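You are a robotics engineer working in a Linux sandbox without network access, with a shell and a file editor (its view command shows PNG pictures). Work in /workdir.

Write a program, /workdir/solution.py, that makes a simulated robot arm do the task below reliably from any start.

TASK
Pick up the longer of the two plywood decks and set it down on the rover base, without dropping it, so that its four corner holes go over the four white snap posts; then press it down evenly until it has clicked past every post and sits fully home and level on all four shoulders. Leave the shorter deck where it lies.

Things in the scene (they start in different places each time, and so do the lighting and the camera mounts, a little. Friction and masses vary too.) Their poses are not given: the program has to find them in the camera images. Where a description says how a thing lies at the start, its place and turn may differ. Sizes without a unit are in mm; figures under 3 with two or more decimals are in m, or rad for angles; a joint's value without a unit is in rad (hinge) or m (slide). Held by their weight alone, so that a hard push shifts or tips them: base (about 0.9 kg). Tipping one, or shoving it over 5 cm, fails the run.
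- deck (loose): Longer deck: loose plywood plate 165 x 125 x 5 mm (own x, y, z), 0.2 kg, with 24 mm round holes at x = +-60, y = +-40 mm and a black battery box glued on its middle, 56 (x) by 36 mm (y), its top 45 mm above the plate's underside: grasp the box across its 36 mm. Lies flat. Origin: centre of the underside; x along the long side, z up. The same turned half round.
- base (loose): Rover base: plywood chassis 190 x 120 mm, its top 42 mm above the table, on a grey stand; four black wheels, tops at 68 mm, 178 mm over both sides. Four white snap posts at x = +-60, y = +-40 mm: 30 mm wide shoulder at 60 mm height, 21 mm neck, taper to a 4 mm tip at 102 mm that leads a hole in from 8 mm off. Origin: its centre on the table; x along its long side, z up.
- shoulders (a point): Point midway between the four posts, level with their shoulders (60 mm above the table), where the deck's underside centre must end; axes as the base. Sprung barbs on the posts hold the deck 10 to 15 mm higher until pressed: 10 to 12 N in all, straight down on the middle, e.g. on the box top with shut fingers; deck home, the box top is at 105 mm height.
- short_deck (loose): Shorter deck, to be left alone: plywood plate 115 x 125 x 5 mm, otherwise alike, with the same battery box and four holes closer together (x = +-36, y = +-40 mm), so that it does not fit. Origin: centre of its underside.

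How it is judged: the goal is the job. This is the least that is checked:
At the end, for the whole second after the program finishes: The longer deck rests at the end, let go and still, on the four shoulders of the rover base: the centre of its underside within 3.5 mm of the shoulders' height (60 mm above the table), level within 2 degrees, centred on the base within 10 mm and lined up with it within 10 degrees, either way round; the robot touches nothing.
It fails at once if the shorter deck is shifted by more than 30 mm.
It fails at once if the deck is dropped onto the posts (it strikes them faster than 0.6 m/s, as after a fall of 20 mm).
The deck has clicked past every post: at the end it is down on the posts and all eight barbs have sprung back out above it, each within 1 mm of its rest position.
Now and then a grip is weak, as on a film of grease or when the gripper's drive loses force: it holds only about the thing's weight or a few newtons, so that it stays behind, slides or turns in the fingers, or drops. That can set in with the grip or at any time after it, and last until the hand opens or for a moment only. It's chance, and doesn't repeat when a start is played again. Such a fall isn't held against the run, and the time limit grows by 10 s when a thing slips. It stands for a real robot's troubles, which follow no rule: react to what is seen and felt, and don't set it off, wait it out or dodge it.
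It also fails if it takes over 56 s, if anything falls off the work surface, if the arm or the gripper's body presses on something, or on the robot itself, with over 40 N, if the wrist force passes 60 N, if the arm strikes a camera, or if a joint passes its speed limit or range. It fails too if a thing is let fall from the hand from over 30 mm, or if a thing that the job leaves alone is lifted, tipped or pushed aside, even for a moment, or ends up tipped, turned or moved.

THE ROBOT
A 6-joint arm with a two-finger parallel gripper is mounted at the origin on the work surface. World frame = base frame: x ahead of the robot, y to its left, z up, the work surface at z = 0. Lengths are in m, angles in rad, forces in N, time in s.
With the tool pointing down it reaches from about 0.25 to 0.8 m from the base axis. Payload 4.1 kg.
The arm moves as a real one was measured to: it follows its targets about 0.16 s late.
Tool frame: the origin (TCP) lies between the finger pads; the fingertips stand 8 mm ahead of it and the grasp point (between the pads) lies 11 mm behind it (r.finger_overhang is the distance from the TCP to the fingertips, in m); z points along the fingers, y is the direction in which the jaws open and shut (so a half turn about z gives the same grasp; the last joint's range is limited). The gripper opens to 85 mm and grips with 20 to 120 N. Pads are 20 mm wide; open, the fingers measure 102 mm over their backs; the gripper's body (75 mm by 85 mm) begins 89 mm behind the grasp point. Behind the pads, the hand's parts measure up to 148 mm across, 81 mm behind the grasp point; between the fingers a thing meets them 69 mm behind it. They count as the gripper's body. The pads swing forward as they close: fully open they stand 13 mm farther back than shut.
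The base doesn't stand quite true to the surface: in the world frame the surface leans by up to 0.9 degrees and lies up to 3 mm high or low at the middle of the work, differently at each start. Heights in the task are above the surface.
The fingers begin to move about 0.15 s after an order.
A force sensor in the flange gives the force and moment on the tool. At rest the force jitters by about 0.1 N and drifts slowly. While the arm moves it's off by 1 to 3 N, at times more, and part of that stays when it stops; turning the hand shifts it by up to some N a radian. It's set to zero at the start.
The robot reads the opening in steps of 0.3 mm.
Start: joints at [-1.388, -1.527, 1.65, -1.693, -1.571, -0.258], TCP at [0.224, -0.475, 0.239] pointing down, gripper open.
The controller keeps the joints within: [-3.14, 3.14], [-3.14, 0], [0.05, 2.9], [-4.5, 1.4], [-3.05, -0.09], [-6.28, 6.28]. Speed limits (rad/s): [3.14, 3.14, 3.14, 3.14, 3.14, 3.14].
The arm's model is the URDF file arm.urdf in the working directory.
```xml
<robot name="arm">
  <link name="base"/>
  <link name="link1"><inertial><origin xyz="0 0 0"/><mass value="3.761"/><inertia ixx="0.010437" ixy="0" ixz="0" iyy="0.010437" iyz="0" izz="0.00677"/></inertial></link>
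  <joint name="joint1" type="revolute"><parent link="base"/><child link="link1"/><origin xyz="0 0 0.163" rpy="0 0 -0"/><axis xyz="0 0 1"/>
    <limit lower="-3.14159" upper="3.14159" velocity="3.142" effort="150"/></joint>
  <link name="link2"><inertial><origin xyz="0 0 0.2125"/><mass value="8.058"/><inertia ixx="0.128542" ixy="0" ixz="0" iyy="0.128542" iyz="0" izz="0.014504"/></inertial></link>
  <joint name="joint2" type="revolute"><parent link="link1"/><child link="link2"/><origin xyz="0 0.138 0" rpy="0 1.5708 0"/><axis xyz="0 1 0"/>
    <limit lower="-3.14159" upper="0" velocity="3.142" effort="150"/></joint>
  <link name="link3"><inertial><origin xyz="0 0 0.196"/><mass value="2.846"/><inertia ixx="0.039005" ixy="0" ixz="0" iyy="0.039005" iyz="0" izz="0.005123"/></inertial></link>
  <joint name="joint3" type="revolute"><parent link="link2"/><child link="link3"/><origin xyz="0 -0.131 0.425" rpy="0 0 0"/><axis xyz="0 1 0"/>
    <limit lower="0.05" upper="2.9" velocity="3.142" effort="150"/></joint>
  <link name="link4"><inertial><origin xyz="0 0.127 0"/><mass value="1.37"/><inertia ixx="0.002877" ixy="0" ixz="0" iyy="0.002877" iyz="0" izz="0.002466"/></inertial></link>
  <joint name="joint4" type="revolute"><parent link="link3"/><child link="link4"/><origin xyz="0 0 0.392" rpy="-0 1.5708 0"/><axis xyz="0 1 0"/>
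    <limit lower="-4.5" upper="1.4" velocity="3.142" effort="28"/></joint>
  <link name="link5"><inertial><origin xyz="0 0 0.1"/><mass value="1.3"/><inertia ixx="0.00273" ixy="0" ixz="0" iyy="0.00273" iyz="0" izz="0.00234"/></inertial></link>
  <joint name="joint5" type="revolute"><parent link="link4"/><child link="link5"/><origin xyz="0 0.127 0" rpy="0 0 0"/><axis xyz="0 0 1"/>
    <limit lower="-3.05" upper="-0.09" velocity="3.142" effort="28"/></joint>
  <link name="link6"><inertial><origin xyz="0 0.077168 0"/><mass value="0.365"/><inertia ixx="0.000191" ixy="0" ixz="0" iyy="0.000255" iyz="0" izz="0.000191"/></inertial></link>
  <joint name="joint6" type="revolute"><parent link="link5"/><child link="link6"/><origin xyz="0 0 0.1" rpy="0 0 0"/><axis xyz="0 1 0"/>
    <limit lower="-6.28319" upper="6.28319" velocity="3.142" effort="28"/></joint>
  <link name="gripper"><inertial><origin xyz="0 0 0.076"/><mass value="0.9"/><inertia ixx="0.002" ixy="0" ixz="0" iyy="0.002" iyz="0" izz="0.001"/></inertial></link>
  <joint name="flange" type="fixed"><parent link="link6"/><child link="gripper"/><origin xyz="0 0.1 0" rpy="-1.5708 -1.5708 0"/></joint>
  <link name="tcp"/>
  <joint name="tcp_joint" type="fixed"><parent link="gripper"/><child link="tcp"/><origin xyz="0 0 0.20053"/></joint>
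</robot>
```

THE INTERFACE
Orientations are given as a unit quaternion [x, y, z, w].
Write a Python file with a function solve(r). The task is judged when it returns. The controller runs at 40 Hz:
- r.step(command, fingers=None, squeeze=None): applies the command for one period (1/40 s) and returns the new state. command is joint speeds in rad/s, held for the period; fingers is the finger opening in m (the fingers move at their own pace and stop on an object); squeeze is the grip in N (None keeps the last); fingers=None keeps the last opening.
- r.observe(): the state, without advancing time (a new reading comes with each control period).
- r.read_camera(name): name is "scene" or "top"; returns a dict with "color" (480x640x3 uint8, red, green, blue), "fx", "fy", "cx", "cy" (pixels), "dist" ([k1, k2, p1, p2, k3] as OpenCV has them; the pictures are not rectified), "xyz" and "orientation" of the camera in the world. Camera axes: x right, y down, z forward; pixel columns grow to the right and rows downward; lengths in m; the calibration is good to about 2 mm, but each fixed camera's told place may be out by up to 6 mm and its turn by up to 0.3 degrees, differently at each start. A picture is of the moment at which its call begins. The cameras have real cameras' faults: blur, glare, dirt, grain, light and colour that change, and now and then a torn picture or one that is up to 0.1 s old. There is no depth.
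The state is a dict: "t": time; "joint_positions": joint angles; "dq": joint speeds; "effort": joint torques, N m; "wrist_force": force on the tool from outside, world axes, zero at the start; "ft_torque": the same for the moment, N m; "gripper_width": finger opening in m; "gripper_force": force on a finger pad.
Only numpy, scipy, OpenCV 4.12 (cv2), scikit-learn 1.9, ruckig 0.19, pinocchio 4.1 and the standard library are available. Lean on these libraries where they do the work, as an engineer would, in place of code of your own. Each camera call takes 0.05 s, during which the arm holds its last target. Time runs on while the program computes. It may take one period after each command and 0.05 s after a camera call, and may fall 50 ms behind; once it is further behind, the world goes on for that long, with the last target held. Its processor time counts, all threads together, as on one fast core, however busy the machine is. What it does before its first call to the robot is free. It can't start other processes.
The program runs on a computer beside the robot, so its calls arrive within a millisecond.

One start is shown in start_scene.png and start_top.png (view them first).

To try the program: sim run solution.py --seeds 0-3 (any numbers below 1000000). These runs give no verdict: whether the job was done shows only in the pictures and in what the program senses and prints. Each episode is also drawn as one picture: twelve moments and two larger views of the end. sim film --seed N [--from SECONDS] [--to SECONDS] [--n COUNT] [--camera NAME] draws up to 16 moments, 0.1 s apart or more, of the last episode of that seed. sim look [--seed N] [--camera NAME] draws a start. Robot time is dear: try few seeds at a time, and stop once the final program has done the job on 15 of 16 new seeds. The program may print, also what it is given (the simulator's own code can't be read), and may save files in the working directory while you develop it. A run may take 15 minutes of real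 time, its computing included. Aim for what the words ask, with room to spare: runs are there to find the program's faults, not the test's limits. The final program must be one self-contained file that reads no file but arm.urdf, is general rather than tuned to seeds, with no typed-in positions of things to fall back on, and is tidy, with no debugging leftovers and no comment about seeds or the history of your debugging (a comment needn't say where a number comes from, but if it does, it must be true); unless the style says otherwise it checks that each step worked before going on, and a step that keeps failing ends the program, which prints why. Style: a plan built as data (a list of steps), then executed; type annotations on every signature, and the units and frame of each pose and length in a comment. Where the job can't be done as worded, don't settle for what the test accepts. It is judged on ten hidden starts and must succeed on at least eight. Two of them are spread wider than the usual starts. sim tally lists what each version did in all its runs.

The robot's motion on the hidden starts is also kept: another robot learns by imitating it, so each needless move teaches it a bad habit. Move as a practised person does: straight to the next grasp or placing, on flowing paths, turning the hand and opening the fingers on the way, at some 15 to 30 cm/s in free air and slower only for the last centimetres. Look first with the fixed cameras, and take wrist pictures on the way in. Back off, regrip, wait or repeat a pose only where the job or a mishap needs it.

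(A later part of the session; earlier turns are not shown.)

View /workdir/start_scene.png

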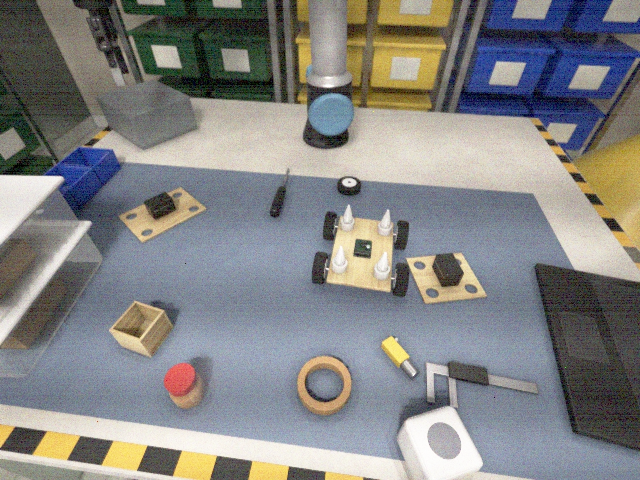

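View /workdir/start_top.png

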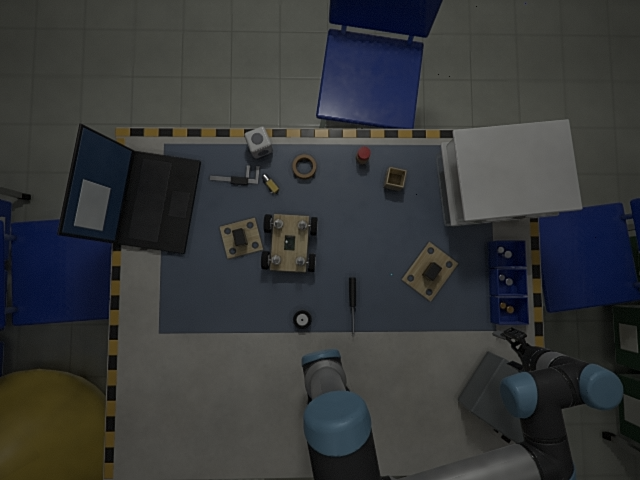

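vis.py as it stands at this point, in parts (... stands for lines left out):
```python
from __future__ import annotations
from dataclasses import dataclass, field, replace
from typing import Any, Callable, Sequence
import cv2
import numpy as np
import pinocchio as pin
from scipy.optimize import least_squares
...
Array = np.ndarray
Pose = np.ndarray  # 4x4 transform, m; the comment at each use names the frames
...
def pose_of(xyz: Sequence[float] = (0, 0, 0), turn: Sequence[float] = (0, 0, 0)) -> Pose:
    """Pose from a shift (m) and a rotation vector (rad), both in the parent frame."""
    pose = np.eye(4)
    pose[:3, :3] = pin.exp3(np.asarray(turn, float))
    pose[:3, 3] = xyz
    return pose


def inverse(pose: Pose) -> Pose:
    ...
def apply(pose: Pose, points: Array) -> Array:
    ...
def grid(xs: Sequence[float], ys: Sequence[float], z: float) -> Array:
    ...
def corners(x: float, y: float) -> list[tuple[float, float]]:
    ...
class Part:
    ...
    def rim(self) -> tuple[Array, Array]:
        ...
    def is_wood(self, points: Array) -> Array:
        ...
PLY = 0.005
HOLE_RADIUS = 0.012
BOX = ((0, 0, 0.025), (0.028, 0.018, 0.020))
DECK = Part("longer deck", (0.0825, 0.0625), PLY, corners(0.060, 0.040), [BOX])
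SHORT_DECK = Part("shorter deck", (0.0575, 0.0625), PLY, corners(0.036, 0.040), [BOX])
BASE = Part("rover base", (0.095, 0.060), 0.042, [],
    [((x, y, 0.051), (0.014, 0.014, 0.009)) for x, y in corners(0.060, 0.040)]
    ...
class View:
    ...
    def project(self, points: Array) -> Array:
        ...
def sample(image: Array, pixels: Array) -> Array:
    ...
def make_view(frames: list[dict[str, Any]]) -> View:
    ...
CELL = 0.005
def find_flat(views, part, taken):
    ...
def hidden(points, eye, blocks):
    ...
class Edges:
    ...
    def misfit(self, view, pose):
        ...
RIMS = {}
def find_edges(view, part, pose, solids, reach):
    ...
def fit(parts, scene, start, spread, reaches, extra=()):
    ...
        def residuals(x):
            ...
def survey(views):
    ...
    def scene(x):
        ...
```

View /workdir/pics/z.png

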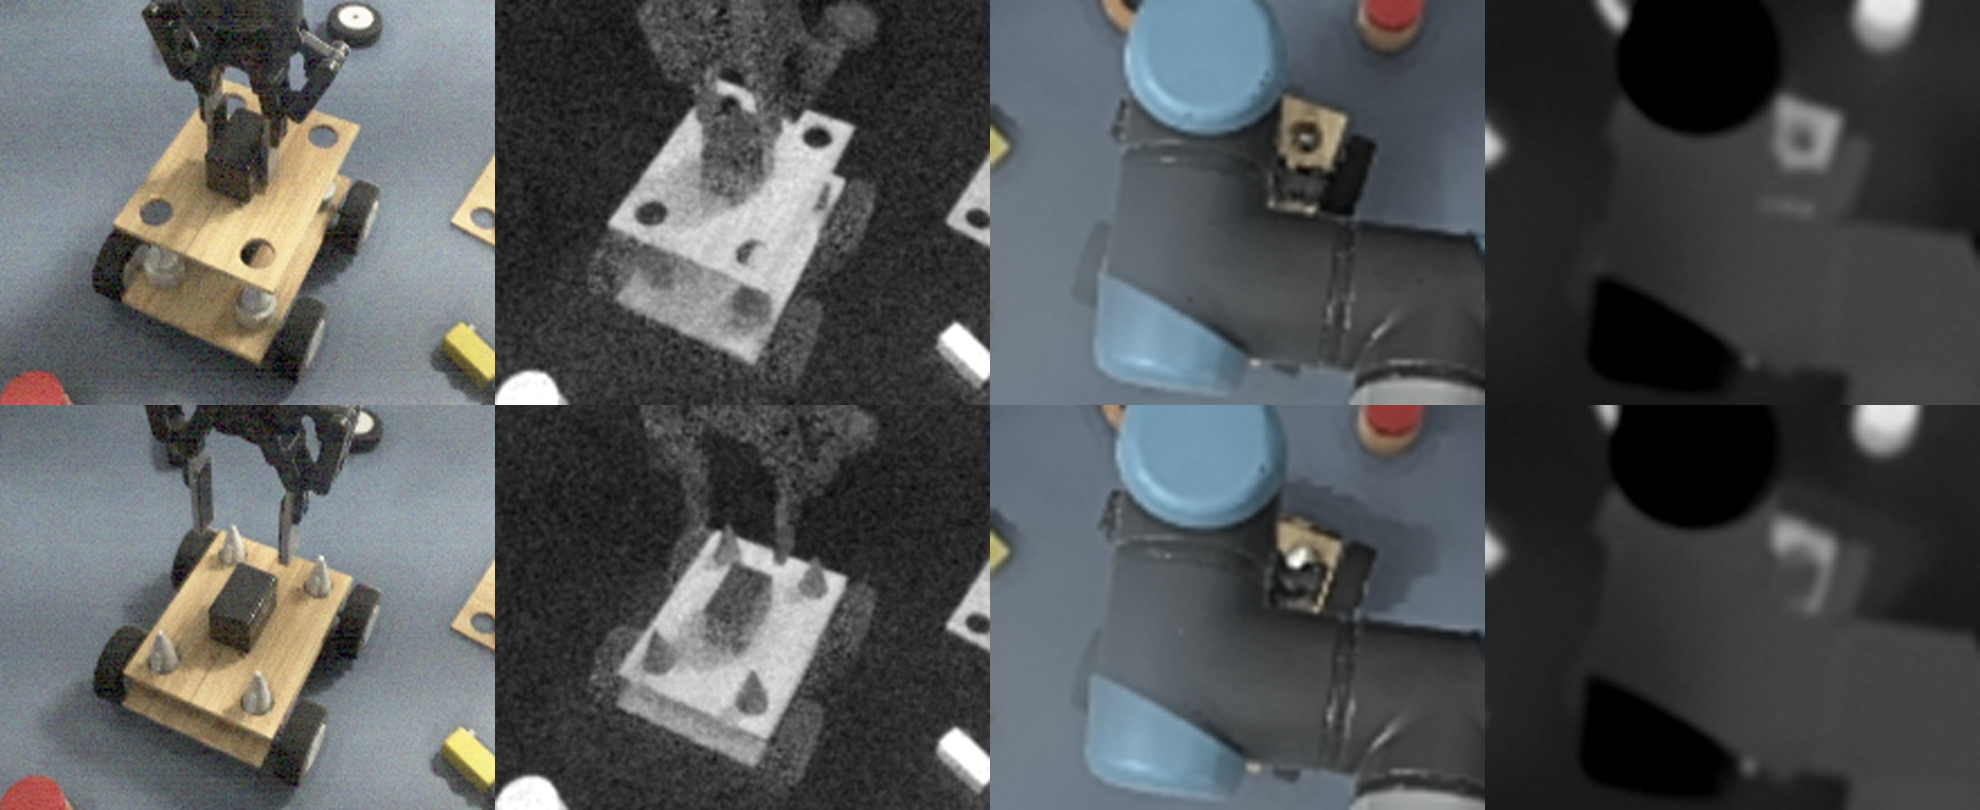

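```bash
cd /workdir; cat > solution.py <<'E'
"""Snap the longer plywood deck onto the rover base.

Two fixed cameras find the parts by fitting their plywood edges. The arm takes the deck by its
battery box, checks it against the posts while it hangs above them, and presses it home by force.
The plan is a list of steps; a step that fails raises Setback, and the rest is planned anew.

Units: m, rad, N, s, and px in pictures. A pose is a 4x4 transform. Frames:
  world  the robot's base, z up
  tool   the TCP, z along the fingers, y across the jaws
  deck   the centre of the plate's underside, x along the long side, z up
  base   the rover's centre on the table, x along the long side, z up
"""
from __future__ import annotations

from collections import Counter
from dataclasses import dataclass, replace
from functools import cached_property
from itertools import product
from typing import Any, Callable, Sequence

import cv2
import numpy as np
import pinocchio as pin
import ruckig
from scipy.optimize import differential_evolution, least_squares
from scipy.spatial.transform import Rotation

Array = np.ndarray
Pose = np.ndarray  # 4x4 transform, m
Block = tuple[tuple[float, float, float], tuple[float, float, float]]  # a box: centre, half size; m
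Solid = tuple[Pose, Sequence[Block]]  # a frame in the world, and blocks in that frame


class Setback(Exception):
    """A step did not work; the message says why."""


# ---------------------------------------------------------------------------------- geometry


def pose_of(xyz: Sequence[float] = (0, 0, 0), turn: Sequence[float] = (0, 0, 0)) -> Pose:
    """Pose from a shift (m) and a rotation vector (rad), both in the parent frame."""
    pose = np.eye(4)
    pose[:3, :3] = pin.exp3(np.array(turn, float))
    pose[:3, 3] = xyz
    return pose


def inverse(pose: Pose) -> Pose:
    return np.linalg.inv(pose)


def apply(pose: Pose, points: Array) -> Array:
    """Points (..., 3; m) in the pose's own frame, expressed in its parent frame."""
    return points @ pose[:3, :3].T + pose[:3, 3]


def raised(pose: Pose, height: float) -> Pose:
    """A world pose moved straight up by height (m)."""
    return pose_of((0, 0, height)) @ pose


def facing(pose: Pose, other: Pose) -> Pose:
    """The pose or its half turn about z, whichever has its x nearer the other's (same frame)."""
    return pose if pose[:3, 0] @ other[:3, 0] >= 0 else pose @ pose_of(turn=(0, 0, np.pi))


def tilt(pose: Pose) -> float:
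    """Angle (rad) between the pose's z axis and its parent's."""
    return float(np.arccos(np.clip(pose[2, 2], -1, 1)))


def grid(xs: Array, ys: Array, z: float) -> Array:
    """Points (len(xs), len(ys), 3; m) on a level plane, in the frame of the arguments."""
    x, y = np.meshgrid(xs, ys, indexing="ij")
    return np.dstack([x, y, np.full(x.shape, z)])


def corners(x: float, y: float) -> list[tuple[float, float]]:
    """The four points (+-x, +-y; m) in order round the rectangle, in the arguments' frame."""
    return [(x, y), (-x, y), (-x, -y), (x, -y)]


def blocked(points: Array, eye: Array, blocks: Sequence[Block], margin: float) -> Array:
    """Whether a block, grown by margin, lies on the ray from each point towards the eye.

    Points and eye are (..., 3); all lengths are in m, in the blocks' frame.
    """
    centre, half = np.array(blocks).transpose(1, 0, 2)
    ray = (eye - points)[..., None, :] + 1e-9
    middle, spread = (centre - points[..., None, :]) / ray, (half + margin) / np.abs(ray)
    enter, leave = (middle - spread).max(axis=-1), (middle + spread).min(axis=-1)
    return np.any((enter < leave) & (leave > 0), axis=-1)


# ------------------------------------------------------------------------ the parts and the hand

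PLY = 0.005  # m, thickness of the plates
HOLE_RADIUS = 0.012  # m


@dataclass(frozen=True)
class Part:
    """A plywood plate with things on it. Lengths in m, in the part's own frame."""

    name: str
    half: tuple[float, float]  # half length and half width of the plate
    top: float  # height of the plate's upper face
    holes: list[tuple[float, float]]  # centres of its round holes
    blocks: list[Block]  # what is fixed to it

    @property
    def plate(self) -> Block:
        return (0, 0, self.top - PLY / 2), (*self.half, PLY / 2)

    @property
    def outline(self) -> Array:
        """Corners (4, 3) of the plate's underside."""
        return np.c_[corners(*self.half), np.full(4, self.top - PLY)]

    @cached_property
    def rim(self) -> tuple[Array, Array]:
        """Points (n, 3) on the upper face's edges, and unit normals pointing out of the wood."""
        points, normals = [], []
        for axis, side in product((0, 1), (-1, 1)):
            span = self.half[1 - axis] - 0.006
            for along in np.linspace(-span, span, int(span / 0.003)):
                points.append(np.roll([side * self.half[axis], along], axis))
                normals.append(np.roll([side, 0], axis))
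        for centre, angle in product(self.holes, np.arange(10) * np.pi / 5):
            outward = np.array([np.cos(angle), np.sin(angle)])
            points.append(centre + HOLE_RADIUS * outward)
            normals.append(-outward)
        count = len(points)
        return np.c_[points, np.full(count, self.top)], np.c_[normals, np.zeros(count)]

    def is_wood(self, points: Array) -> Array:
        """Whether bare wood shows from straight above at each point (..., 3)."""
        xy = points[..., :2]
        wood = np.all(np.abs(xy) < self.half, axis=-1)
        for centre in self.holes:
            wood &= np.linalg.norm(xy - centre, axis=-1) > HOLE_RADIUS
        for centre, half in self.blocks:
            wood &= np.any(np.abs(xy - centre[:2]) > half[:2], axis=-1)
        return wood


# Shapes: m, each in its own part's frame; the hand in the tool frame.
POSTS = corners(0.060, 0.040)
BATTERY: Block = ((0, 0, 0.025), (0.028, 0.018, 0.020))
WHEELS: list[Block] = [((x, y, 0.036), (0.032, 0.011, 0.032)) for x, y in corners(0.062, 0.078)]
SHOULDERS: list[Block] = [((x, y, 0.051), (0.014, 0.014, 0.009)) for x, y in POSTS]
TAPERS: list[Block] = [((x, y, 0.078), (0.008, 0.008, 0.018)) for x, y in POSTS]
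CIRCUIT: Block = ((0, 0, 0.045), (0.025, 0.018, 0.003))
DECK = Part("longer deck", (0.0825, 0.0625), PLY, POSTS, [BATTERY])
SHORT_DECK = Part("shorter deck", (0.0575, 0.0625), PLY, corners(0.036, 0.040), [BATTERY])
BASE = Part("rover base", (0.095, 0.060), 0.042, [], [*WHEELS, *SHOULDERS, *TAPERS, CIRCUIT])
HAND: list[Block] = [
    ((0, 0, -0.03), (0.014, 0.045, 0.040)),
    ((0, 0, -0.13), (0.040, 0.070, 0.075)),
    ((0, 0, -0.30), (0.050, 0.050, 0.120)),
]

HOME = pose_of((0, 0, 0.060))  # the seated deck in the base frame, m
GRIP = pose_of((0, 0, 0.019), (np.pi, 0, 0))  # the tool holding the box, in the deck frame, m
PUSH = pose_of((0, 0, 0.053), (np.pi, 0, 0))  # the shut tool on the box top, in the deck frame, m
CARRY_HEIGHT = 0.130  # m, the carried deck's underside in the base frame
CLEAR_HEIGHT = 0.125  # m, the TCP in the base frame with the fingertips above the posts
OPENING = 0.065  # m between the pads, going to and from the box
SQUEEZE = 30.0  # N
PRESS_FORCE = 20.0  # N, well above what the barbs take
BUMP_FORCE = 18.0  # N, more than this in free air is a collision

# ------------------------------------------------------------------------------------ vision

CAMERAS = ("scene", "top")
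CELL = 0.005  # m, grid of the coarse search
WORK_AREA = np.arange(0.12, 0.88, CELL), np.arange(-0.60, 0.60, CELL)  # world x, y within reach, m
GOOD_MATCH = 0.55  # share of a part's visible edges that must agree with its pose

# How far a pose may be from its guess: x, y, z (m) and turns about them (rad), in the deck frame.
LYING = (0.020, 0.020, 0.0005, 0.002, 0.002, 0.20)
GRIPPED = (0.005, 0.005, 0.0005, 0.003, 0.005, 0.01)
SLIPPED = (0.010, 0.005, 0.0150, 0.020, 0.200, 0.02)
THREADED = (0.001, 0.001, 0.0150, 0.030, 0.030, 0.01)
ANYHOW = (0.020, 0.020, 0.0200, 0.200, 0.200, 0.20)


@dataclass(frozen=True)
class View:
    """A rectified picture and the camera that took it."""

    wood: Array  # red minus blue, in which plywood is bright
    lens: Array  # 3x3 camera matrix, px
    pose: Pose  # the camera in the world, m
    swell: float = 0.0  # px by which blur pushes the wood's edges outward

    def project(self, points: Array) -> Array:
        """Pixels (..., 2) of world points (..., 3; m)."""
        seen = (points - self.pose[:3, 3]) @ (self.pose[:3, :3] @ self.lens.T)
        return seen[..., :2] / seen[..., 2:]

    def woodiness(self) -> Array:
        """The picture scaled to 0 for the table and 1 for plywood."""
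        table, wood = np.percentile(sample(self.wood, self.project(grid(*WORK_AREA, 0))), [35, 97])
        return np.clip((self.wood - table) / max(wood - table, 1.0), 0, 1).astype(np.float32)


@dataclass(frozen=True)
class Edges:
    """Points on one part's edges and where one picture shows them."""

    points: Array  # (n, 3) in the part's frame, m
    pixels: Array  # (n, 2) px
    normals: Array  # (n, 2) unit vectors in the picture, out of the wood
    weights: Array  # (n,) low where the edge's place is uncertain
    sought: int  # how many points should have been visible

    def misfit(self, view: View, pose: Pose) -> Array:
        """Weighted distances (px) from the seen edges with the part at a world pose."""
        gaps = view.project(apply(pose, self.points)) - self.pixels
        return (np.sum(gaps * self.normals, axis=1) + view.swell) * self.weights


@dataclass(frozen=True)
class Fit:
    views: list[View]
    poses: list[Pose]  # each part in the world, m
    match: Array  # for each part, the share of its visible edges that agree


def sample(image: Array, pixels: Array) -> Array:
    """The image's values at pixels (rows, columns, 2)."""
    return cv2.remap(image, pixels.astype(np.float32), None, cv2.INTER_LINEAR,
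                     borderMode=cv2.BORDER_REPLICATE)


def photograph(robot: Any, camera: str) -> View:
    """The median of three pictures, which thins out grain and drops a torn one."""
    frames = [robot.read_camera(camera) for _ in range(3)]
    told = frames[0]
    lens = np.array([[told["fx"], 0, told["cx"]], [0, told["fy"], told["cy"]], [0, 0, 1]])
    a, b, c = (f["color"][..., 0].astype(np.float32) - f["color"][..., 2] for f in frames)
    median = np.clip(c, np.minimum(a, b), np.maximum(a, b))
    wood = cv2.undistort(median, lens, np.asarray(told["dist"], float))
    pose = pose_of(told["xyz"], Rotation.from_quat(told["orientation"]).as_rotvec())
    return View(cv2.GaussianBlur(wood, (0, 0), 0.7), lens, pose)


def search_table(views: list[View], part: Part, taken: list[Array]) -> Array:
    """Rough x, y (m) and yaw (rad) in the world of a level part, away from the places taken."""
    plane = grid(*WORK_AREA, part.top)
    chart = sum(sample(view.woodiness(), view.project(plane)) for view in views)
    reach = int((np.hypot(*part.half) + 0.010) / CELL)
    steps = np.arange(-reach, reach + 1) * CELL
    patch, centres = grid(steps, steps, 0), plane[reach:-reach, reach:-reach, :2]
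    free = np.ones(centres.shape[:2], bool)
    for other in taken:
        free &= np.linalg.norm(centres - other[:2], axis=-1) > 0.11
    found = []
    for yaw in np.radians(np.arange(0, 180, 5)):
        stencil = part.is_wood(apply(pose_of(turn=(0, 0, -yaw)), patch)).astype(np.float32)
        stencil = cv2.GaussianBlur(stencil, (0, 0), 0.8)
        score = cv2.matchTemplate(chart, stencil, cv2.TM_CCOEFF_NORMED) * free
        found.append((score.max(), *centres.reshape(-1, 2)[score.argmax()], yaw))
    return np.array(max(found)[1:])


def search_fallen(views: list[View], backdrops: list[Array], near: Array, seed: int) -> Pose:
    """Rough world pose of a deck lying at any slant around the world points near (n, 3; m).

    It is the pose that best explains how the views differ from the backdrops without the deck.
    """
    spots = grid(np.linspace(-0.077, 0.077, 14), np.linspace(-0.057, 0.057, 11), PLY).reshape(-1, 3)
    spots = spots[replace(DECK, blocks=[]).is_wood(spots)]  # deck frame, m
    gains = []
    for view, backdrop in zip(views, backdrops):
        wood = view.woodiness()
        change = np.abs(wood - backdrop)
        gains.append(cv2.GaussianBlur(np.dstack([change - (1 - wood), change - wood]), (0, 0), 1))

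    def turns(trials: Array) -> Rotation:
        lean = Rotation.from_rotvec(trials[:, 3:] * (1, 1, 0))
        return lean * Rotation.from_rotvec(trials[:, 3:] * (0, 0, 1))

    def cost(columns: Array) -> Array:
        trials = columns.T  # rows of x, y, z (m), lean about x and y, yaw (rad), in the world
        turn = turns(trials)
        points = spots @ turn.as_matrix().transpose(0, 2, 1) + trials[:, None, :3]
        total = np.zeros(len(trials))
        for view, gain in zip(views, gains):
            eye = turn.apply(view.pose[:3, 3] - trials[:, :3], inverse=True)
            behind_box = blocked(spots, eye[:, None], DECK.blocks, 0.0)
            values = sample(gain, view.project(points))
            area = np.maximum(eye[:, 2], 0) / np.linalg.norm(eye, axis=1)
            total -= area * np.where(behind_box, values[..., 1], values[..., 0]).mean(axis=1)
        return total

    low, high = near.min(axis=0) - 0.12, near.max(axis=0) + 0.12
    bounds = [*zip(low[:2], high[:2]), (-0.005, 0.115), (-1.1, 1.1), (-1.1, 1.1), (-2.0, 2.0)]
    best = differential_evolution(cost, bounds, strategy="randtobest1bin", popsize=30, maxiter=110,
                                  recombination=0.9, polish=False, vectorized=True,
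                                  updating="deferred", seed=seed).x
    return pose_of(best[:3], turns(best[None]).as_rotvec()[0])


def find_edges(view: View, part: Part, pose: Pose, solids: list[Solid], plates: list[Solid],
               reach: float) -> Edges:
    """Seek the edges of a part at a world pose up to reach (px) from where they are expected.

    Solids may hide an edge; plates are other plywood, which may also lie behind it.
    """
    points, normals = part.rim
    world, eye = apply(pose, points), view.pose[:3, 3]
    hidden, on_wood = np.zeros((2, len(points)), bool)
    for frame, blocks in solids + plates:
        back = inverse(frame)
        hidden |= blocked(apply(back, world), apply(back, eye), blocks, 0.003)
    for frame, blocks in plates:
        back = inverse(frame)
        on_wood |= blocked(apply(back, world), apply(back, 2 * world - eye), blocks, 0.003)

    # Where the plate's side shows, the wood ends at its foot; against wood, somewhere on the side.
    side_shows = np.sum((apply(inverse(pose), eye) - points) * normals, axis=1) > 0
    points = points - np.outer(side_shows * np.where(on_wood, 0.5, 1.0), (0, 0, PLY))
    pixels = view.project(apply(pose, points))
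    along = view.project(apply(pose, points + 0.001 * np.cross((0, 0, 1), normals))) - pixels
    across = np.c_[-along[:, 1], along[:, 0]] / np.linalg.norm(along, axis=1)[:, None]

    offsets = np.arange(-reach - 0.5, reach + 0.6, 0.25)  # px
    spots, gap = pixels[:, None] + offsets[:, None] * across[:, None], 0.75 * across[:, None]
    fall = sample(view.wood, spots - gap) - sample(view.wood, spots + gap)
    fall = cv2.GaussianBlur(fall, (7, 1), 1.5)
    peak, strength = fall.argmax(axis=1), fall.max(axis=1) * ~hidden
    found = strength > max(1.0, 0.3 * np.percentile(strength, 90))
    rows = np.flatnonzero(found & (peak > 1) & (peak < len(offsets) - 2))
    left, middle, right = (fall[rows, peak[rows] + k] for k in (-1, 0, 1))
    shift = offsets[peak[rows]] + 0.125 * (left - right) / (left - 2 * middle + right - 1e-9)
    return Edges(points[rows], pixels[rows] + shift[:, None] * across[rows], across[rows],
                 np.where(on_wood, 0.4, 1.0)[rows], int(np.sum(~hidden & (found | ~on_wood))))


def fit_edges(parts: list[Part], arrange: Callable[[Array], tuple[list[View], list[Pose]]],
              spread: Array, others: list[Solid]) -> Fit:
    """Fit the parts to their edges in the views, with other solids perhaps in the way.

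    arrange turns corrections, expected to be of the size spread, into views and world poses.
    """
    def residuals(scaled: Array, edges: list[list[Edges]], reach: float) -> Array:
        views, poses = arrange(scaled * spread)
        miss = np.concatenate([e.misfit(view, pose) for view, row in zip(views, edges)
                               for e, pose in zip(row, poses)])
        return np.r_[miss / 0.7 / (1 + (4 * miss / reach) ** 2) ** 0.35, scaled]

    scaled = np.zeros(len(spread))
    for reach in (6, 3, 2):  # px
        views, poses = arrange(scaled * spread)
        solids = [(pose, part.blocks) for part, pose in zip(parts, poses)] + others
        plates = [(pose, [part.plate]) for part, pose in zip(parts, poses)]
        edges = [[find_edges(view, part, poses[i], solids, plates[:i] + plates[i + 1:], reach)
                  for i, part in enumerate(parts)] for view in views]
        scaled = least_squares(residuals, scaled, x_scale="jac", max_nfev=5, ftol=1e-3,
                               args=(edges, reach)).x
    views, poses = arrange(scaled * spread)
    agree = [[np.sum(np.abs(e.misfit(view, pose)) < 0.7) for e, pose in zip(row, poses)]
             for view, row in zip(views, edges)]
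    sought = [[e.sought for e in row] for row in edges]
    return Fit(views, poses, np.sum(agree, axis=0) / np.maximum(np.sum(sought, axis=0), 40))


def fit_table(views: list[View], parts: list[Part]) -> Fit:
    """Find parts that rest on the table, together with its lean and the cameras' errors."""
    places: list[Array] = []  # x, y (m), yaw (rad) in the world
    for part in parts:
        places.append(search_table(views, part, places))
    middle = np.mean(places, axis=0) * (1, 1, 0)

    def arrange(fix: Array) -> tuple[list[View], list[Pose]]:
        mounts, (height, *lean), moves = np.split(fix, [7 * len(views), 7 * len(views) + 3])
        table = pose_of(middle + (0, 0, height), (*lean, 0)) @ pose_of(-middle)
        return ([replace(view, pose=view.pose @ pose_of(mount[:3], mount[3:6]), swell=mount[6])
                 for view, mount in zip(views, mounts.reshape(-1, 7))],
                [table @ pose_of((x, y, 0), (0, 0, yaw))
                 for x, y, yaw in places + moves.reshape(-1, 3)])

    spread = np.r_[([0.003] * 3 + [0.0025] * 3 + [0.3]) * len(views),  # cameras: m, rad, px
                   0.002, 0.008, 0.008,  # table: m, rad
                   [0.05, 0.05, 0.5] * len(parts)]  # parts: m, rad
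    return fit_edges(parts, arrange, spread, [])


# ------------------------------------------------------------------------------------ motion

PERIOD = 1 / 40  # s
JOINT_SPEED = 2.4  # rad/s, the most that is ever commanded
TURN_SPEED = 1.4  # rad/s of the hand


@dataclass(frozen=True)
class Leg:
    """One straight stroke of a path."""

    goal: Pose  # the tool in the world, m
    speed: float  # m/s
    lead: float = 0.0  # s by which it starts before the previous leg ends, rounding the corner


def progress(length: float, angle: float, speed: float) -> Array:
    """Jerk-limited progress, 0 to 1 by period, along length (m) and angle (rad) at speed (m/s)."""
    length, angle = max(length, 1e-4), max(angle, 1e-4)
    task, stroke = ruckig.InputParameter(1), ruckig.Trajectory(1)
    push = min(0.8 / length, 4.0 / angle)
    task.current_position, task.target_position = [0.0], [1.0]
    task.max_velocity = [min(speed / length, TURN_SPEED / angle)]
    task.max_acceleration, task.max_jerk = [push], [6 * push]
    ruckig.Ruckig(1).calculate(task, stroke)
    times = np.arange(PERIOD, stroke.duration + PERIOD, PERIOD)
    return np.array([stroke.at_time(t)[0][0] for t in times])


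def blend(start: Pose, legs: Sequence[Leg]) -> list[Pose]:
    """Tool poses in the world, one per period, along legs that overlap in time."""
    strokes, end, previous = [], 0, start
    for leg in legs:
        shift = leg.goal[:3, 3] - previous[:3, 3]
        turn = pin.log3(leg.goal[:3, :3] @ previous[:3, :3].T)
        shares = progress(np.linalg.norm(shift), np.linalg.norm(turn), leg.speed)
        begin = max(end - round(leg.lead / PERIOD), end - len(shares), 0)
        strokes.append((np.r_[np.zeros(begin), shares], shift, turn))
        end, previous = begin + len(shares), leg.goal
    path = [start.copy() for _ in range(end)]
    for shares, shift, turn in strokes:
        for pose, share in zip(path, np.r_[shares, np.ones(end - len(shares))]):
            pose[:3, 3] += share * shift
            pose[:3, :3] = pin.exp3(share * turn) @ pose[:3, :3]
    return path


class Arm:
    """Moves the tool through world poses and reports what it feels."""

    def __init__(self, robot: Any) -> None:
        self.robot = robot
        self.model = pin.buildModelFromUrdf("arm.urdf")
        self.data = self.model.createData()
        self.frame = self.model.getFrameId("tcp")
        self.state = robot.observe()
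        self.joints = np.array(self.state["joint_positions"])  # as commanded, rad
        self.forces = [np.array(self.state["wrist_force"])]  # latest readings, world axes, N

    @property
    def tool(self) -> Pose:
        """Where the tool is in the world."""
        return self.forward(np.array(self.state["joint_positions"]))

    @property
    def target(self) -> Pose:
        """Where the tool has been told to be in the world."""
        return self.forward(self.joints)

    @property
    def holds_box(self) -> bool:
        return 0.028 < self.state["gripper_width"] < 0.045

    def force(self, periods: int) -> Array:
        """Force on the tool (N, world axes), averaged over the last periods."""
        return np.mean(self.forces[-periods:], axis=0)

    def forward(self, joints: Array) -> Pose:
        """The tool in the world at these joint angles (rad)."""
        pin.framesForwardKinematics(self.model, self.data, joints)
        return self.data.oMf[self.frame].homogeneous.copy()

    def solve(self, goal: Pose, joints: Array) -> Array:
        """Joint angles (rad), near those given, that put the tool at a world pose."""
        for _ in range(8):
            error = pin.log6(inverse(self.forward(joints)) @ goal).vector
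            if np.linalg.norm(error) < 1e-6:
                if np.all(joints > self.model.lowerPositionLimit + 0.03) and np.all(
                        joints < self.model.upperPositionLimit - 0.03):
                    return joints
                break
            jacobian = pin.computeFrameJacobian(self.model, self.data, joints, self.frame)
            joints = joints + np.linalg.solve(jacobian, error)
        raise Setback("the path leads out of the arm's reach")

    def step(self, joints: Array, fingers: float | None = None) -> None:
        """One period towards joint angles (rad), with the fingers sent to an opening (m)."""
        speeds = (joints - self.joints) / PERIOD
        speeds /= max(1.0, np.abs(speeds).max() / JOINT_SPEED)
        self.joints = self.joints + speeds * PERIOD
        self.state = self.robot.step(speeds, fingers, SQUEEZE)
        self.forces = self.forces[-7:] + [np.array(self.state["wrist_force"])]

    def move(self, legs: Sequence[Leg], fingers: float | None = None, laden: bool = False) -> None:
        """Follow the legs; stop if the tool bumps something or, when laden, loses the deck."""
        course = [self.joints]
        for pose in blend(self.target, legs):
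            course.append(self.solve(pose, course[-1]))
        calm = self.force(2)
        for index, joints in enumerate(course[1:]):
            self.step(joints, fingers)
            while np.abs(joints - self.joints).max() > 1e-9:
                self.step(joints)
            if laden and not self.holds_box:
                self.brake(course[index + 1:])
                raise Setback("the deck slipped out of the fingers")
            force = self.force(2)
            if min(np.linalg.norm(force - calm), np.linalg.norm(force)) > BUMP_FORCE:
                self.relax()
                raise Setback("the tool bumped into something")

    def brake(self, course: list[Array]) -> None:
        """Slow to a stop along the rest of a course of joint angles (rad)."""
        rest = np.array(course)
        for place in np.cumsum(np.linspace(0.85, 0.0, 7)):
            self.step(np.array([np.interp(place, range(len(rest)), angles) for angles in rest.T]))

    def relax(self) -> None:
        """Take the load off by making the arm's present place its target."""
        here = np.array(self.state["joint_positions"])
        for joints in np.linspace(self.joints, here, 4)[1:]:
            self.step(joints)

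    def wait(self, done: Callable[[], bool], limit: float, fingers: float | None = None) -> bool:
        """Hold the target until done, for at most limit (s); whether it came about."""
        for _ in range(round(limit / PERIOD)):
            self.step(self.joints, fingers)
            if done():
                return True
        return False

    def settle(self) -> None:
        """Let the lagging arm catch up with its target."""
        def arrived() -> bool:
            return bool(np.linalg.norm((self.tool - self.target)[:3, 3]) < 0.0006)

        self.wait(arrived, 0.35)

    def press(self, home: Pose) -> None:
        """Line up over a tool pose in the world and go down on it until the force is firm.

        The tool slows as it nears that pose and gives way to side forces from the posts.
        """
        calm, start = self.force(5), self.target
        offset = inverse(home) @ start  # the tool in its home frame, whose z points down
        height, speed, firm = float((start - home)[2, 3]), 0.0, 0  # m, m/s, periods
        aside = start[:3, 3] - raised(home, height)[:3, 3]  # m, world axes
        turn, give = pin.log3(offset[:3, :3]), np.zeros(3)  # rad, tool axes; m, world axes
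        shares = iter(progress(np.linalg.norm(aside), np.linalg.norm(turn), 0.05))
        while firm < 6:
            if height < -0.018:
                raise Setback("nothing was felt where the deck should have come home")
            force = self.force(2) - calm
            firm = firm + 1 if force[2] > PRESS_FORCE else 0
            wanted = np.interp(height, (0.003, 0.010, 0.022, 0.045, 0.065),  # m above home
                               (0.008, 0.018, 0.035, 0.050, 0.100))  # m/s
            if force[2] > 5:
                wanted = 0.0 if firm else min(wanted, 0.015)
                height = max(height, (self.tool - home)[2, 3] - 0.004)
            if force[2] > 1.7 * PRESS_FORCE:
                wanted = -0.005
            speed = min(wanted, speed + 0.6 * PERIOD)
            height -= speed * PERIOD
            give[:2] += 0.0005 * PERIOD * (force[:2] - np.clip(force[:2], -1.5, 1.5))
            left = 1 - next(shares, 1.0)
            goal = pose_of(left * aside + give + (0, 0, height)) @ home @ pose_of(turn=left * turn)
            self.step(self.solve(goal, self.joints))


# ------------------------------------------------------------------------------------- the job


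class Job:
    """What is known about the work, and the actions that the plan's steps are made of."""

    views: list[View]  # the cameras with their errors taken out
    backdrops: list[Array]  # each camera's woodiness at the start, without the deck
    base: Pose  # in the world, m
    deck: Pose  # in the world, where it was last seen or left at rest, m
    held: Pose  # the deck in the tool frame while it is carried, m

    def __init__(self, robot: Any) -> None:
        self.robot = robot
        self.arm = Arm(robot)
        self.parking = self.arm.target  # the tool in the world, out of the cameras' way, m
        self.base_doubt = 0.0002  # m by which the base may have moved since the survey
        self.laden = False
        self.searches = 0

    def look(self, cameras: int = 1) -> list[View]:
        """New pictures from the scene camera, or from both, once the arm is still."""
        self.arm.settle()
        return [replace(view, wood=photograph(self.robot, name).wood)
                for view, name in zip(self.views[:cameras], CAMERAS)]

    def fit_deck(self, views: list[View], guess: Pose, spread: Sequence[float]) -> Fit:
        """Fit the deck, from a guess at its world pose, and the base."""
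        def arrange(fix: Array) -> tuple[list[View], list[Pose]]:
            return views, [guess @ pose_of(fix[:3], fix[3:6]),
                           self.base @ pose_of((*fix[6:8], 0), (0, 0, fix[8]))]

        doubts = np.r_[spread, self.base_doubt * np.array([1, 1, 8])]
        return fit_edges([DECK, BASE], arrange, doubts, [(self.arm.tool, HAND)])

    def fit_best(self, views: list[View], guesses: list[Pose], spread: Sequence[float]) -> Fit:
        """The best fit from several guesses at the deck's world pose, likeliest first."""
        best = self.fit_deck(views, guesses[0], spread)
        for guess in guesses[1:]:
            if best.match[0] > 0.75:
                break
            fit = self.fit_deck(views, guess, spread)
            best = fit if fit.match[0] > best.match[0] else best
        return best

    def believe(self, fit: Fit) -> bool:
        """Take over the fit's poses if it is good; whether it was."""
        if fit.match[0] < GOOD_MATCH:
            return False
        self.deck = fit.poses[0]
        if fit.match[1] > GOOD_MATCH:
            self.base = fit.poses[1]
        return True

    def see_on_posts(self, views: list[View]) -> bool:
        """Seek the deck on the posts, at any height; whether it is there."""
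        guesses = [raised(self.base @ HOME, height) for height in (0.0, 0.014, 0.028)]
        fit = self.fit_best(views, guesses, np.add(THREADED, self.base_doubt * np.array(
            [1, 1, 0, 0, 0, 8])))
        return self.believe(fit) and self.is_threaded()

    def seating(self) -> Pose:
        """The deck in the frame of its home on the base, m."""
        return facing(inverse(self.base @ HOME) @ self.deck, np.eye(4))

    def is_threaded(self) -> bool:
        """Whether all four holes are over their posts."""
        seating = self.seating()
        holes = np.c_[POSTS, np.zeros(4)]
        misses = apply(seating, holes) - holes
        return bool(np.hypot(*misses.T[:2]).max() < 0.010 and misses[:, 2].max() < 0.030)

    def is_home(self) -> bool:
        """Whether the deck is down past the barbs, which would hold it 10 mm up or more."""
        seating = self.seating()
        return self.is_threaded() and seating[2, 3] < 0.005 and tilt(seating) < np.radians(3)

    def way_out(self) -> Array:
        """Shortest level shift (m, world axes) after which the deck can rise past the base."""
        rim = apply(inverse(self.base) @ self.deck, np.r_[DECK.rim[0], DECK.outline])
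        overhead = np.array([0, 0, 10.0])  # m, base frame
        if rim[:, 2].max() < 0.030:
            for length, angle in product(np.arange(0, 0.06, 0.004), np.arange(16) * np.pi / 8):
                shift = length * np.array([np.cos(angle), np.sin(angle), 0])
                if not blocked(rim + shift, overhead, [*WHEELS, BASE.plate], 0.008).any():
                    return self.base[:3, :3] @ shift
        return np.zeros(3)

    def survey(self) -> None:
        """Find the base and both decks."""
        parts = [BASE, DECK, SHORT_DECK]
        fit = fit_table([photograph(self.robot, name) for name in CAMERAS], parts)
        for part, match in zip(parts[:2], fit.match):
            if match < GOOD_MATCH:
                raise Setback(f"the {part.name} is not to be seen")
        self.views, (self.base, self.deck, _) = fit.views, fit.poses
        self.backdrops = []
        for view in self.views:
            outline = view.project(apply(self.deck, 1.1 * DECK.outline)).round().astype(np.int32)
            self.backdrops.append(cv2.fillConvexPoly(view.woodiness(), outline, 0.0))

    def reach(self) -> None:
        """Bring the open fingers down around the battery box."""
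        self.deck = facing(self.deck, self.arm.target)
        grasp = self.deck @ GRIP
        above = grasp @ pose_of((0, 0, -0.06))
        legs = [Leg(grasp, 0.20)]
        if np.linalg.norm((self.arm.target - above)[:2, 3]) > 0.03:
            above = raised(above, max(0.0, self.base[2, 3] + CLEAR_HEIGHT - above[2, 3]))
        legs = [Leg(above, 0.30), Leg(grasp, 0.20, 0.45)]
        self.arm.move(legs, OPENING)

    def grasp(self) -> None:
        """Close on the box and check the width and the force of the grip."""
        def gripping() -> bool:
            return self.arm.holds_box and self.arm.state["gripper_force"] > 0.6 * SQUEEZE

        if not self.arm.wait(gripping, 1.0, fingers=0.0):
            state = self.arm.state
            raise Setback(f"no firm grip on the box ({state['gripper_width'] * 1000:.0f} mm, "
                          f"{state['gripper_force']:.0f} N)")
        self.held = inverse(GRIP)
        self.laden = True

    def carry(self) -> None:
        """Lift the deck, out from under a wheel if need be, and swing it over the posts."""
        tool, shift = self.arm.target, self.way_out()
        deck = tool @ self.held
        lowest = apply(inverse(self.base) @ deck, DECK.outline)[:, 2].min()
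        hover = facing(self.base, deck) @ pose_of((0, 0, CARRY_HEIGHT)) @ inverse(self.held)
        legs = [Leg(raised(pose_of(shift) @ tool, max(CARRY_HEIGHT - lowest, 0.0)), 0.25, 0.25),
                Leg(hover, 0.28, 0.40 if lowest < 0.01 and tilt(deck) < 0.1 else 0.15)]
        if shift.any():
            legs.insert(0, Leg(raised(pose_of(shift) @ tool, 0.002), 0.10))
        self.arm.move(legs, laden=True)

    def align(self) -> None:
        """See how the deck hangs in the hand, and bring it back over the posts if it is far off."""
        for _ in range(3):
            views = self.look()
            tool = self.arm.tool
            expected = tool @ self.held
            pivot = pose_of((0, 0, 0.030))  # middle of the pads in the deck frame, m
            guesses = [expected @ pose_of((0, 0, 0.030 - slide), (0, swing, 0)) @ inverse(pivot)
                       for swing in (0, 0.2, -0.2, 0.4, -0.4) for slide in (0, 0.012, 0.024)]
            fit = self.fit_best(views, guesses, SLIPPED)
            change = inverse(expected) @ fit.poses[0]
            if abs(change[2, 3]) < 0.004 and tilt(change) < 0.04:
                # One camera judges distance poorly, so an unmoved grip is the better witness.
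                fit = self.fit_deck(views, expected, GRIPPED)
            if not self.arm.holds_box:
                raise Setback("the deck slipped out of the fingers")
            if not self.believe(fit):
                continue
            self.held = inverse(tool) @ self.deck
            seating = self.seating()
            if np.hypot(*seating[:2, 3]) < 0.010 and tilt(seating) < 0.04:
                return
            self.carry()
        raise Setback("the deck is not seen hanging level over the posts")

    def seat(self) -> None:
        """Lower the deck onto the posts and press it past the barbs, still holding it."""
        home = facing(self.base, self.arm.target) @ HOME @ inverse(self.held)
        self.arm.press(home)
        self.deck = self.arm.tool @ self.held
        if self.seating()[2, 3] > 0.018 and self.arm.holds_box:
            self.arm.relax()
            if not self.see_on_posts(self.look()):
                raise Setback("the deck stopped on top of the posts")

    def withdraw(self) -> None:
        """Let go and lift the fingers clear of the box and the posts."""
        def loose() -> bool:
            return self.arm.state["gripper_width"] > 0.040

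        self.laden = False
        gripping = self.arm.state["gripper_width"] > 0.010
        self.arm.step(self.arm.joints, OPENING if gripping else None)
        self.arm.relax()
        if gripping and not self.arm.wait(loose, 1.0):
            raise Setback("the fingers do not open")
        back = self.arm.target @ pose_of((0, 0, -0.040))
        rise = max(0.0, self.base[2, 3] + CLEAR_HEIGHT + 0.025 - back[2, 3])
        self.arm.move([Leg(raised(back, rise), 0.20)])

    def inspect(self) -> None:
        """Check that the deck sits home."""
        if not (self.see_on_posts(self.look()) and self.is_home()):
            raise Setback("the deck is not seen home on the shoulders")

    def push(self) -> None:
        """Press a deck that is on the posts home with shut fingers on its box."""
        def shut() -> bool:
            return self.arm.state["gripper_width"] < 0.005

        home = facing(self.base, self.arm.target) @ HOME @ PUSH
        self.arm.move([Leg(raised(home, 0.045), 0.25)], fingers=0.0)
        if not self.arm.wait(shut, 1.0):
            raise Setback("the fingers do not shut")
        self.arm.settle()
        self.arm.press(home)

    def locate(self) -> None:
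        """Find a lost deck: on the posts, where it lay, or wherever it has fallen."""
        views = self.look()
        if self.see_on_posts(views):
            return
        fit = self.fit_deck(views, self.lay, LYING)
        if fit.match[0] > 0.8 and self.believe(fit):
            return
        near = np.array([self.lay[:3, 3], self.base[:3, 3], self.lost[:3, 3]])
        top = raised(self.arm.target, max(0.0, 0.20 - self.arm.target[2, 3]))
        self.arm.move([Leg(top, 0.25), Leg(facing(self.parking, top), 0.30, 0.4)], OPENING)
        views = self.look(cameras=2)
        for _ in range(3):
            self.searches += 1
            guess = search_fallen(views, self.backdrops, near, self.searches)
            if self.believe(self.fit_deck(views, guess, ANYHOW)):
                return
        raise Setback("the deck is not to be found the right way up")


# ------------------------------------------------------------------------------------ the plan


@dataclass(frozen=True)
class Step:
    name: str
    act: Callable[[Job], None]  # raises Setback unless it worked
    replan: bool = False  # whether what follows depends on what the step has found


SURVEY = [Step("survey", Job.survey, replan=True)]
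FINISH = [Step("withdraw", Job.withdraw), Step("inspect", Job.inspect)]
PLACE = [Step("carry", Job.carry), Step("align", Job.align), Step("seat", Job.seat), *FINISH]
FETCH = [Step("reach", Job.reach), Step("grasp", Job.grasp), *PLACE]
PRESS = [Step("push", Job.push), *FINISH]
RECOVER = [Step("withdraw", Job.withdraw), Step("locate", Job.locate, replan=True)]
TRIES = 4  # failures of one step that end the program


def plan_for(job: Job) -> list[Step]:
    """The steps that take the deck home from where it has been seen."""
    if job.is_home():
        return []
    return list(PRESS if job.is_threaded() else FETCH)


def plan_after(job: Job, failed: Step) -> list[Step]:
    """The steps that follow a setback."""
    if failed in SURVEY:
        return list(SURVEY)
    job.base_doubt = 0.005
    job.lost = job.arm.tool
    return list(PLACE if job.laden and job.arm.holds_box else RECOVER)


def solve(r: Any) -> None:
    cv2.setNumThreads(1)
    job, plan, failures = Job(r), list(SURVEY), Counter()
    while plan:
        step = plan.pop(0)
        try:
            if step.name == "reach":
                job.lay = job.deck
            step.act(job)
            if step.replan:
                plan = plan_for(job)
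        except Setback as setback:
            print(f"{job.arm.state['t']:.1f} s, {step.name}: {setback}")
            failures[step.name] += 1
            if failures[step.name] == TRIES:
                print(f"Giving up: '{step.name}' has failed {TRIES} times.")
                return
            plan = plan_after(job, step)
    print("The deck is home on all four shoulders.")
E
cat > harness.py <<'E'

# ---- development harness (appended to a copy of solution.py) ----
import pickle as _pk, time as _tm
_solve = solve
class _Spy:
    def __init__(s, r): s.r=r; s.log=[]; s.frames=[]; s.tag=''; s.t0=0; s.fired=False; s.until=-1; s.want=None; s.fits=[]
    def observe(s): return s.r.observe()
    def read_camera(s,n):
        f=s.r.read_camera(n); s.frames.append((s.tag,n,f,s.r.observe()['t'])); return f
    def step(s,c,f=None,q=None):
        t=s.log[-1][1]['t'] if s.log else 0
        if f is not None: s.want=f
        if FAULT and not s.fired and s.tag==FAULT[0] and t-s.t0>=FAULT[1]:
            s.fired=True; s.until=t+FAULT[2]; print('INJECT',round(t,2))
        st=s.r.step(c,0.042 if t<s.until else s.want,q); s.log.append((s.tag,st,s.job.arm.target)); return st
def solve(r):
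    global FAULT
    np.set_printoptions(precision=1,suppress=True,linewidth=200)
    spy=_Spy(r); key=None
    init=Job.__init__
    def i2(self,rb): init(self,rb); spy.job=self
    Job.__init__=i2
    def wrap(st):
        act=st.act
        def go(job):
            spy.tag=st.name; spy.t0=t0=r.observe()['t']; n=len(spy.log)
            try: act(job)
            finally:
                F=np.array([l[1]['wrist_force'] for l in spy.log[max(n-1,0):]] or [[0,0,0]]); F=F-F[0]
                msg='%-8s %5.2f +%.2f F%s'%(st.name,t0,r.observe()['t']-t0,np.abs(F).max(0))
                if st.name=='survey': msg+=' base %s deck %s out %s'%(job.base[:3,3]*1e3,job.deck[:3,3]*1e3,job.way_out()*1e3)
                if st.name in('align','seat','inspect','locate'):
                    S=job.seating(); msg+=' seating %s %s'%(S[:3,3]*1e3,np.degrees(pin.log3(S[:3,:3])))
                if st.name in('align','inspect','locate'): msg+=' match %s'%[tuple((f.match*100).astype(int).tolist()) for f in spy.fits[-6:]]
                if st.name in ('seat','push'): msg+=' Fend %s'%F[-1]
                g=[l[1]['gripper_force'] for l in spy.log[n:]]
                if st.name in('carry','align','seat') and g and min(g)<20: msg+=' LOWGRIP %.1f'%min(g)
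                if VERBOSE or st.name not in('reach','grasp','withdraw'): print(msg)
                spy.fits.clear(); spy.known.append((st.name,dict((k,getattr(job,k,None)) for k in('base','deck','held','lay','lost')),job.arm.tool))
        object.__setattr__(st,'act',go)
    spy.known=[]
    fd=Job.fit_deck
    def fd2(self,*a): f=fd(self,*a); spy.fits.append(f); return f
    Job.fit_deck=fd2
    for st in {id(s):s for s in SURVEY+FETCH+PRESS+RECOVER}.values(): wrap(st)
    try: _solve(spy)
    finally:
        key='data/r_%s_%d.pkl'%(NAME,spy.frames[0][2]['xyz'][2]*1e5); print(key)
        _pk.dump(dict(log=spy.log,frames=spy.frames,known=spy.known,views=[(v.pose,v.swell) for v in spy.job.views]),open(key,'wb'))
E
cat > dev.sh <<'E'
#!/bin/bash
# usage: dev.sh name seeds fault verbose
( cat solution.py; echo "NAME='$1'; FAULT=${3:-None}; VERBOSE=${4:-0}"; cat harness.py ) > dev_$1.py
sim run dev_$1.py --seeds $2
E
chmod +x dev.sh; ./dev.sh a 1-3 None 1
```

```text
seed 1: ran (11.45 s, 0.23 s of it while the program computed)
  peaks (forces smoothed over 0.04 s; joint_speed as a share of its limit): {'wrist_N': 30.3, 'joint_speed': 0.5}
  printed:
    survey    0.00 +0.53 F[0 0 0] base [497.9 130.8  -1.6] deck [ 539.2 -259.5   -1.8] out [0. 0. 0.]
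    reach     0.53 +2.38 F[6.2 1.7 1.6]
    grasp     2.90 +0.38 F[3.2 3.1 3.7]
    carry     3.27 +2.52 F[3.5 4.5 6.9]
    align     5.80 +0.33 F[1.  0.3 0.3] seating [-1.7  3.5 69.8] [ 0.  0. -0.] match [(97, 42), (97, 42)]
    seat      6.12 +2.72 F[ 8.2  1.  32.7] seating [ 0.9 -0.3  0.1] [-0.1 -0.2  0. ] Fend [-8.  -0.  32.7]
    withdraw  8.85 +1.00 F[ 9.5  1.1 31.8]
    inspect   9.85 +0.30 F[0.2 0.3 1.1] seating [0.3 0.1 0.2] [ 0.8  0.7 -0.1] match [(98, 47)]
    The deck is home on all four shoulders.
    data/r_a_52465.pkl
seed 2: ran (12.3 s, 0.23 s of it while the program computed)
  peaks (forces smoothed over 0.04 s; joint_speed as a share of its limit): {'wrist_N': 28.86, 'joint_speed': 0.58}
  printed:
    survey    0.00 +0.53 F[0 0 0] base [553.3   7.9  -0.7] deck [615.4 183.    1.9] out [ 1.9 19.9  0.3]
    reach     0.53 +3.63 F[1.5 1.7 1.7]
    grasp     4.15 +0.38 F[2.6 0.8 3.2]
    carry     4.53 +2.17 F[3.3 2.4 6.6]
    align     6.70 +0.33 F[0.3 1.1 1.2] seating [-1.4 -1.8 69.9] [ 0.   0.  -0.6] match [(95, 100), (98, 100)]
    seat      7.03 +2.67 F[ 8.1  1.8 30.7] seating [-0.8  0.2  0.7] [0.  0.2 0. ] Fend [-7.9  1.5 30.6]
    withdraw  9.70 +1.00 F[ 8.5  2.6 30.8]
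    inspect  10.70 +0.30 F[0.9 1.4 0.6] seating [-0.7  0.1  1.8] [ 1.3 -0.4  0.3] match [(100, 57)]
    The deck is home on all four shoulders.
    data/r_a_55636.pkl
seed 3: ran (26.87 s, 0.22 s of it while the program computed)
  peaks (forces smoothed over 0.04 s; joint_speed as a share of its limit): {'wrist_N': 30.88, 'joint_speed': 0.22}
  printed:
    survey    0.00 +0.52 F[0 0 0] base [586.3  85.2  -1.3] deck [ 495.2 -276.5   -3. ] out [0. 0. 0.]
    reach     0.52 +2.25 F[2.4 1.8 2.6]
    grasp     2.77 +0.38 F[1.  1.9 2.1]
    carry     3.14 +2.45 F[1.4 3.5 5.5]
    align     5.59 +0.35 F[0.5 0.8 0.9] seating [-5.3  0.1 73.9] [0.4 0.6 0. ] match [(96, 82)]
    seat      5.94 +2.27 F[ 8.7  1.8 31.9] seating [-1.2 -0.1  5.3] [0.  0.3 0. ] Fend [-8.6  1.2 31.9]
    withdraw  8.22 +1.00 F[ 9.1  2.  31.7]
    inspect   9.22 +0.30 F[0.2 0.3 0.9] seating [-0.4  0.7  6.1] [ 0.8  0.2 -0.1] match [(100, 15)]
    9.4 s, inspect: the deck is not seen home on the shoulders
    withdraw  9.52 +0.78 F[1.1 1.  1. ]
    locate   10.29 +0.30 F[1.2 0.9 1.2] seating [-5.5  1.   6.6] [0.5 0.7 0.3] match [(100, 60)]
    push     10.59 +3.23 F[ 7.9  0.7 28.4] Fend [-7.3  0.1 28.4]
    withdraw 13.82 +0.75 F[ 8.8  0.8 29.3]
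    inspect  14.57 +0.30 F[0.6 0.8 0.8] seating [-4.7  1.2  5.7] [0.7 0.4 0.3] match [(100, 60)]
    14.7 s, inspect: the deck is not seen home on the shoulders
    withdraw 14.87 +0.75 F[1.4 1.4 1.3]
    locate   15.62 +0.30 F[0.8 0.9 1.3] seating [-4.9  1.2  5.7] [0.7 0.6 0.4] match [(100, 60)]
    push     15.92 +3.25 F[10.   1.1 29.6] Fend [-9.4  0.1 29.6]
    withdraw 19.17 +0.75 F[ 9.1  0.9 30.2]
    inspect  19.92 +0.33 F[0.6 0.4 0.8] seating [-5.2  1.   6. ] [0.5 0.4 0.1] match [(100, 60)]
    20.1 s, inspect: the deck is not seen home on the shoulders
    withdraw 20.24 +0.75 F[1.  0.9 1.4]
    locate   20.99 +0.30 F[0.3 0.7 0.4] seating [-5.4  1.   6.1] [0.5 0.6 0.2] match [(100, 60)]
    push     21.29 +3.23 F[ 8.5  0.8 27.4] Fend [-7.8  0.4 27.4]
    withdraw 24.52 +0.75 F[ 8.7  0.6 28.5]
    inspect  25.27 +0.30 F[0.5 0.5 0.3] seating [-5.   1.2  5.8] [0.6 0.4 0.2] match [(100, 60)]
    25.4 s, inspect: the deck is not seen home on the shoulders
    Giving up: 'inspect' has failed 4 times.
    data/r_a_56159.pkl
seed 1 drawn, picture: /workdir/pics/film_18_1.png
seed 2 drawn, picture: /workdir/pics/film_18_2.png
seed 3 drawn, picture: /workdir/pics/film_18_3.png
3 run
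```

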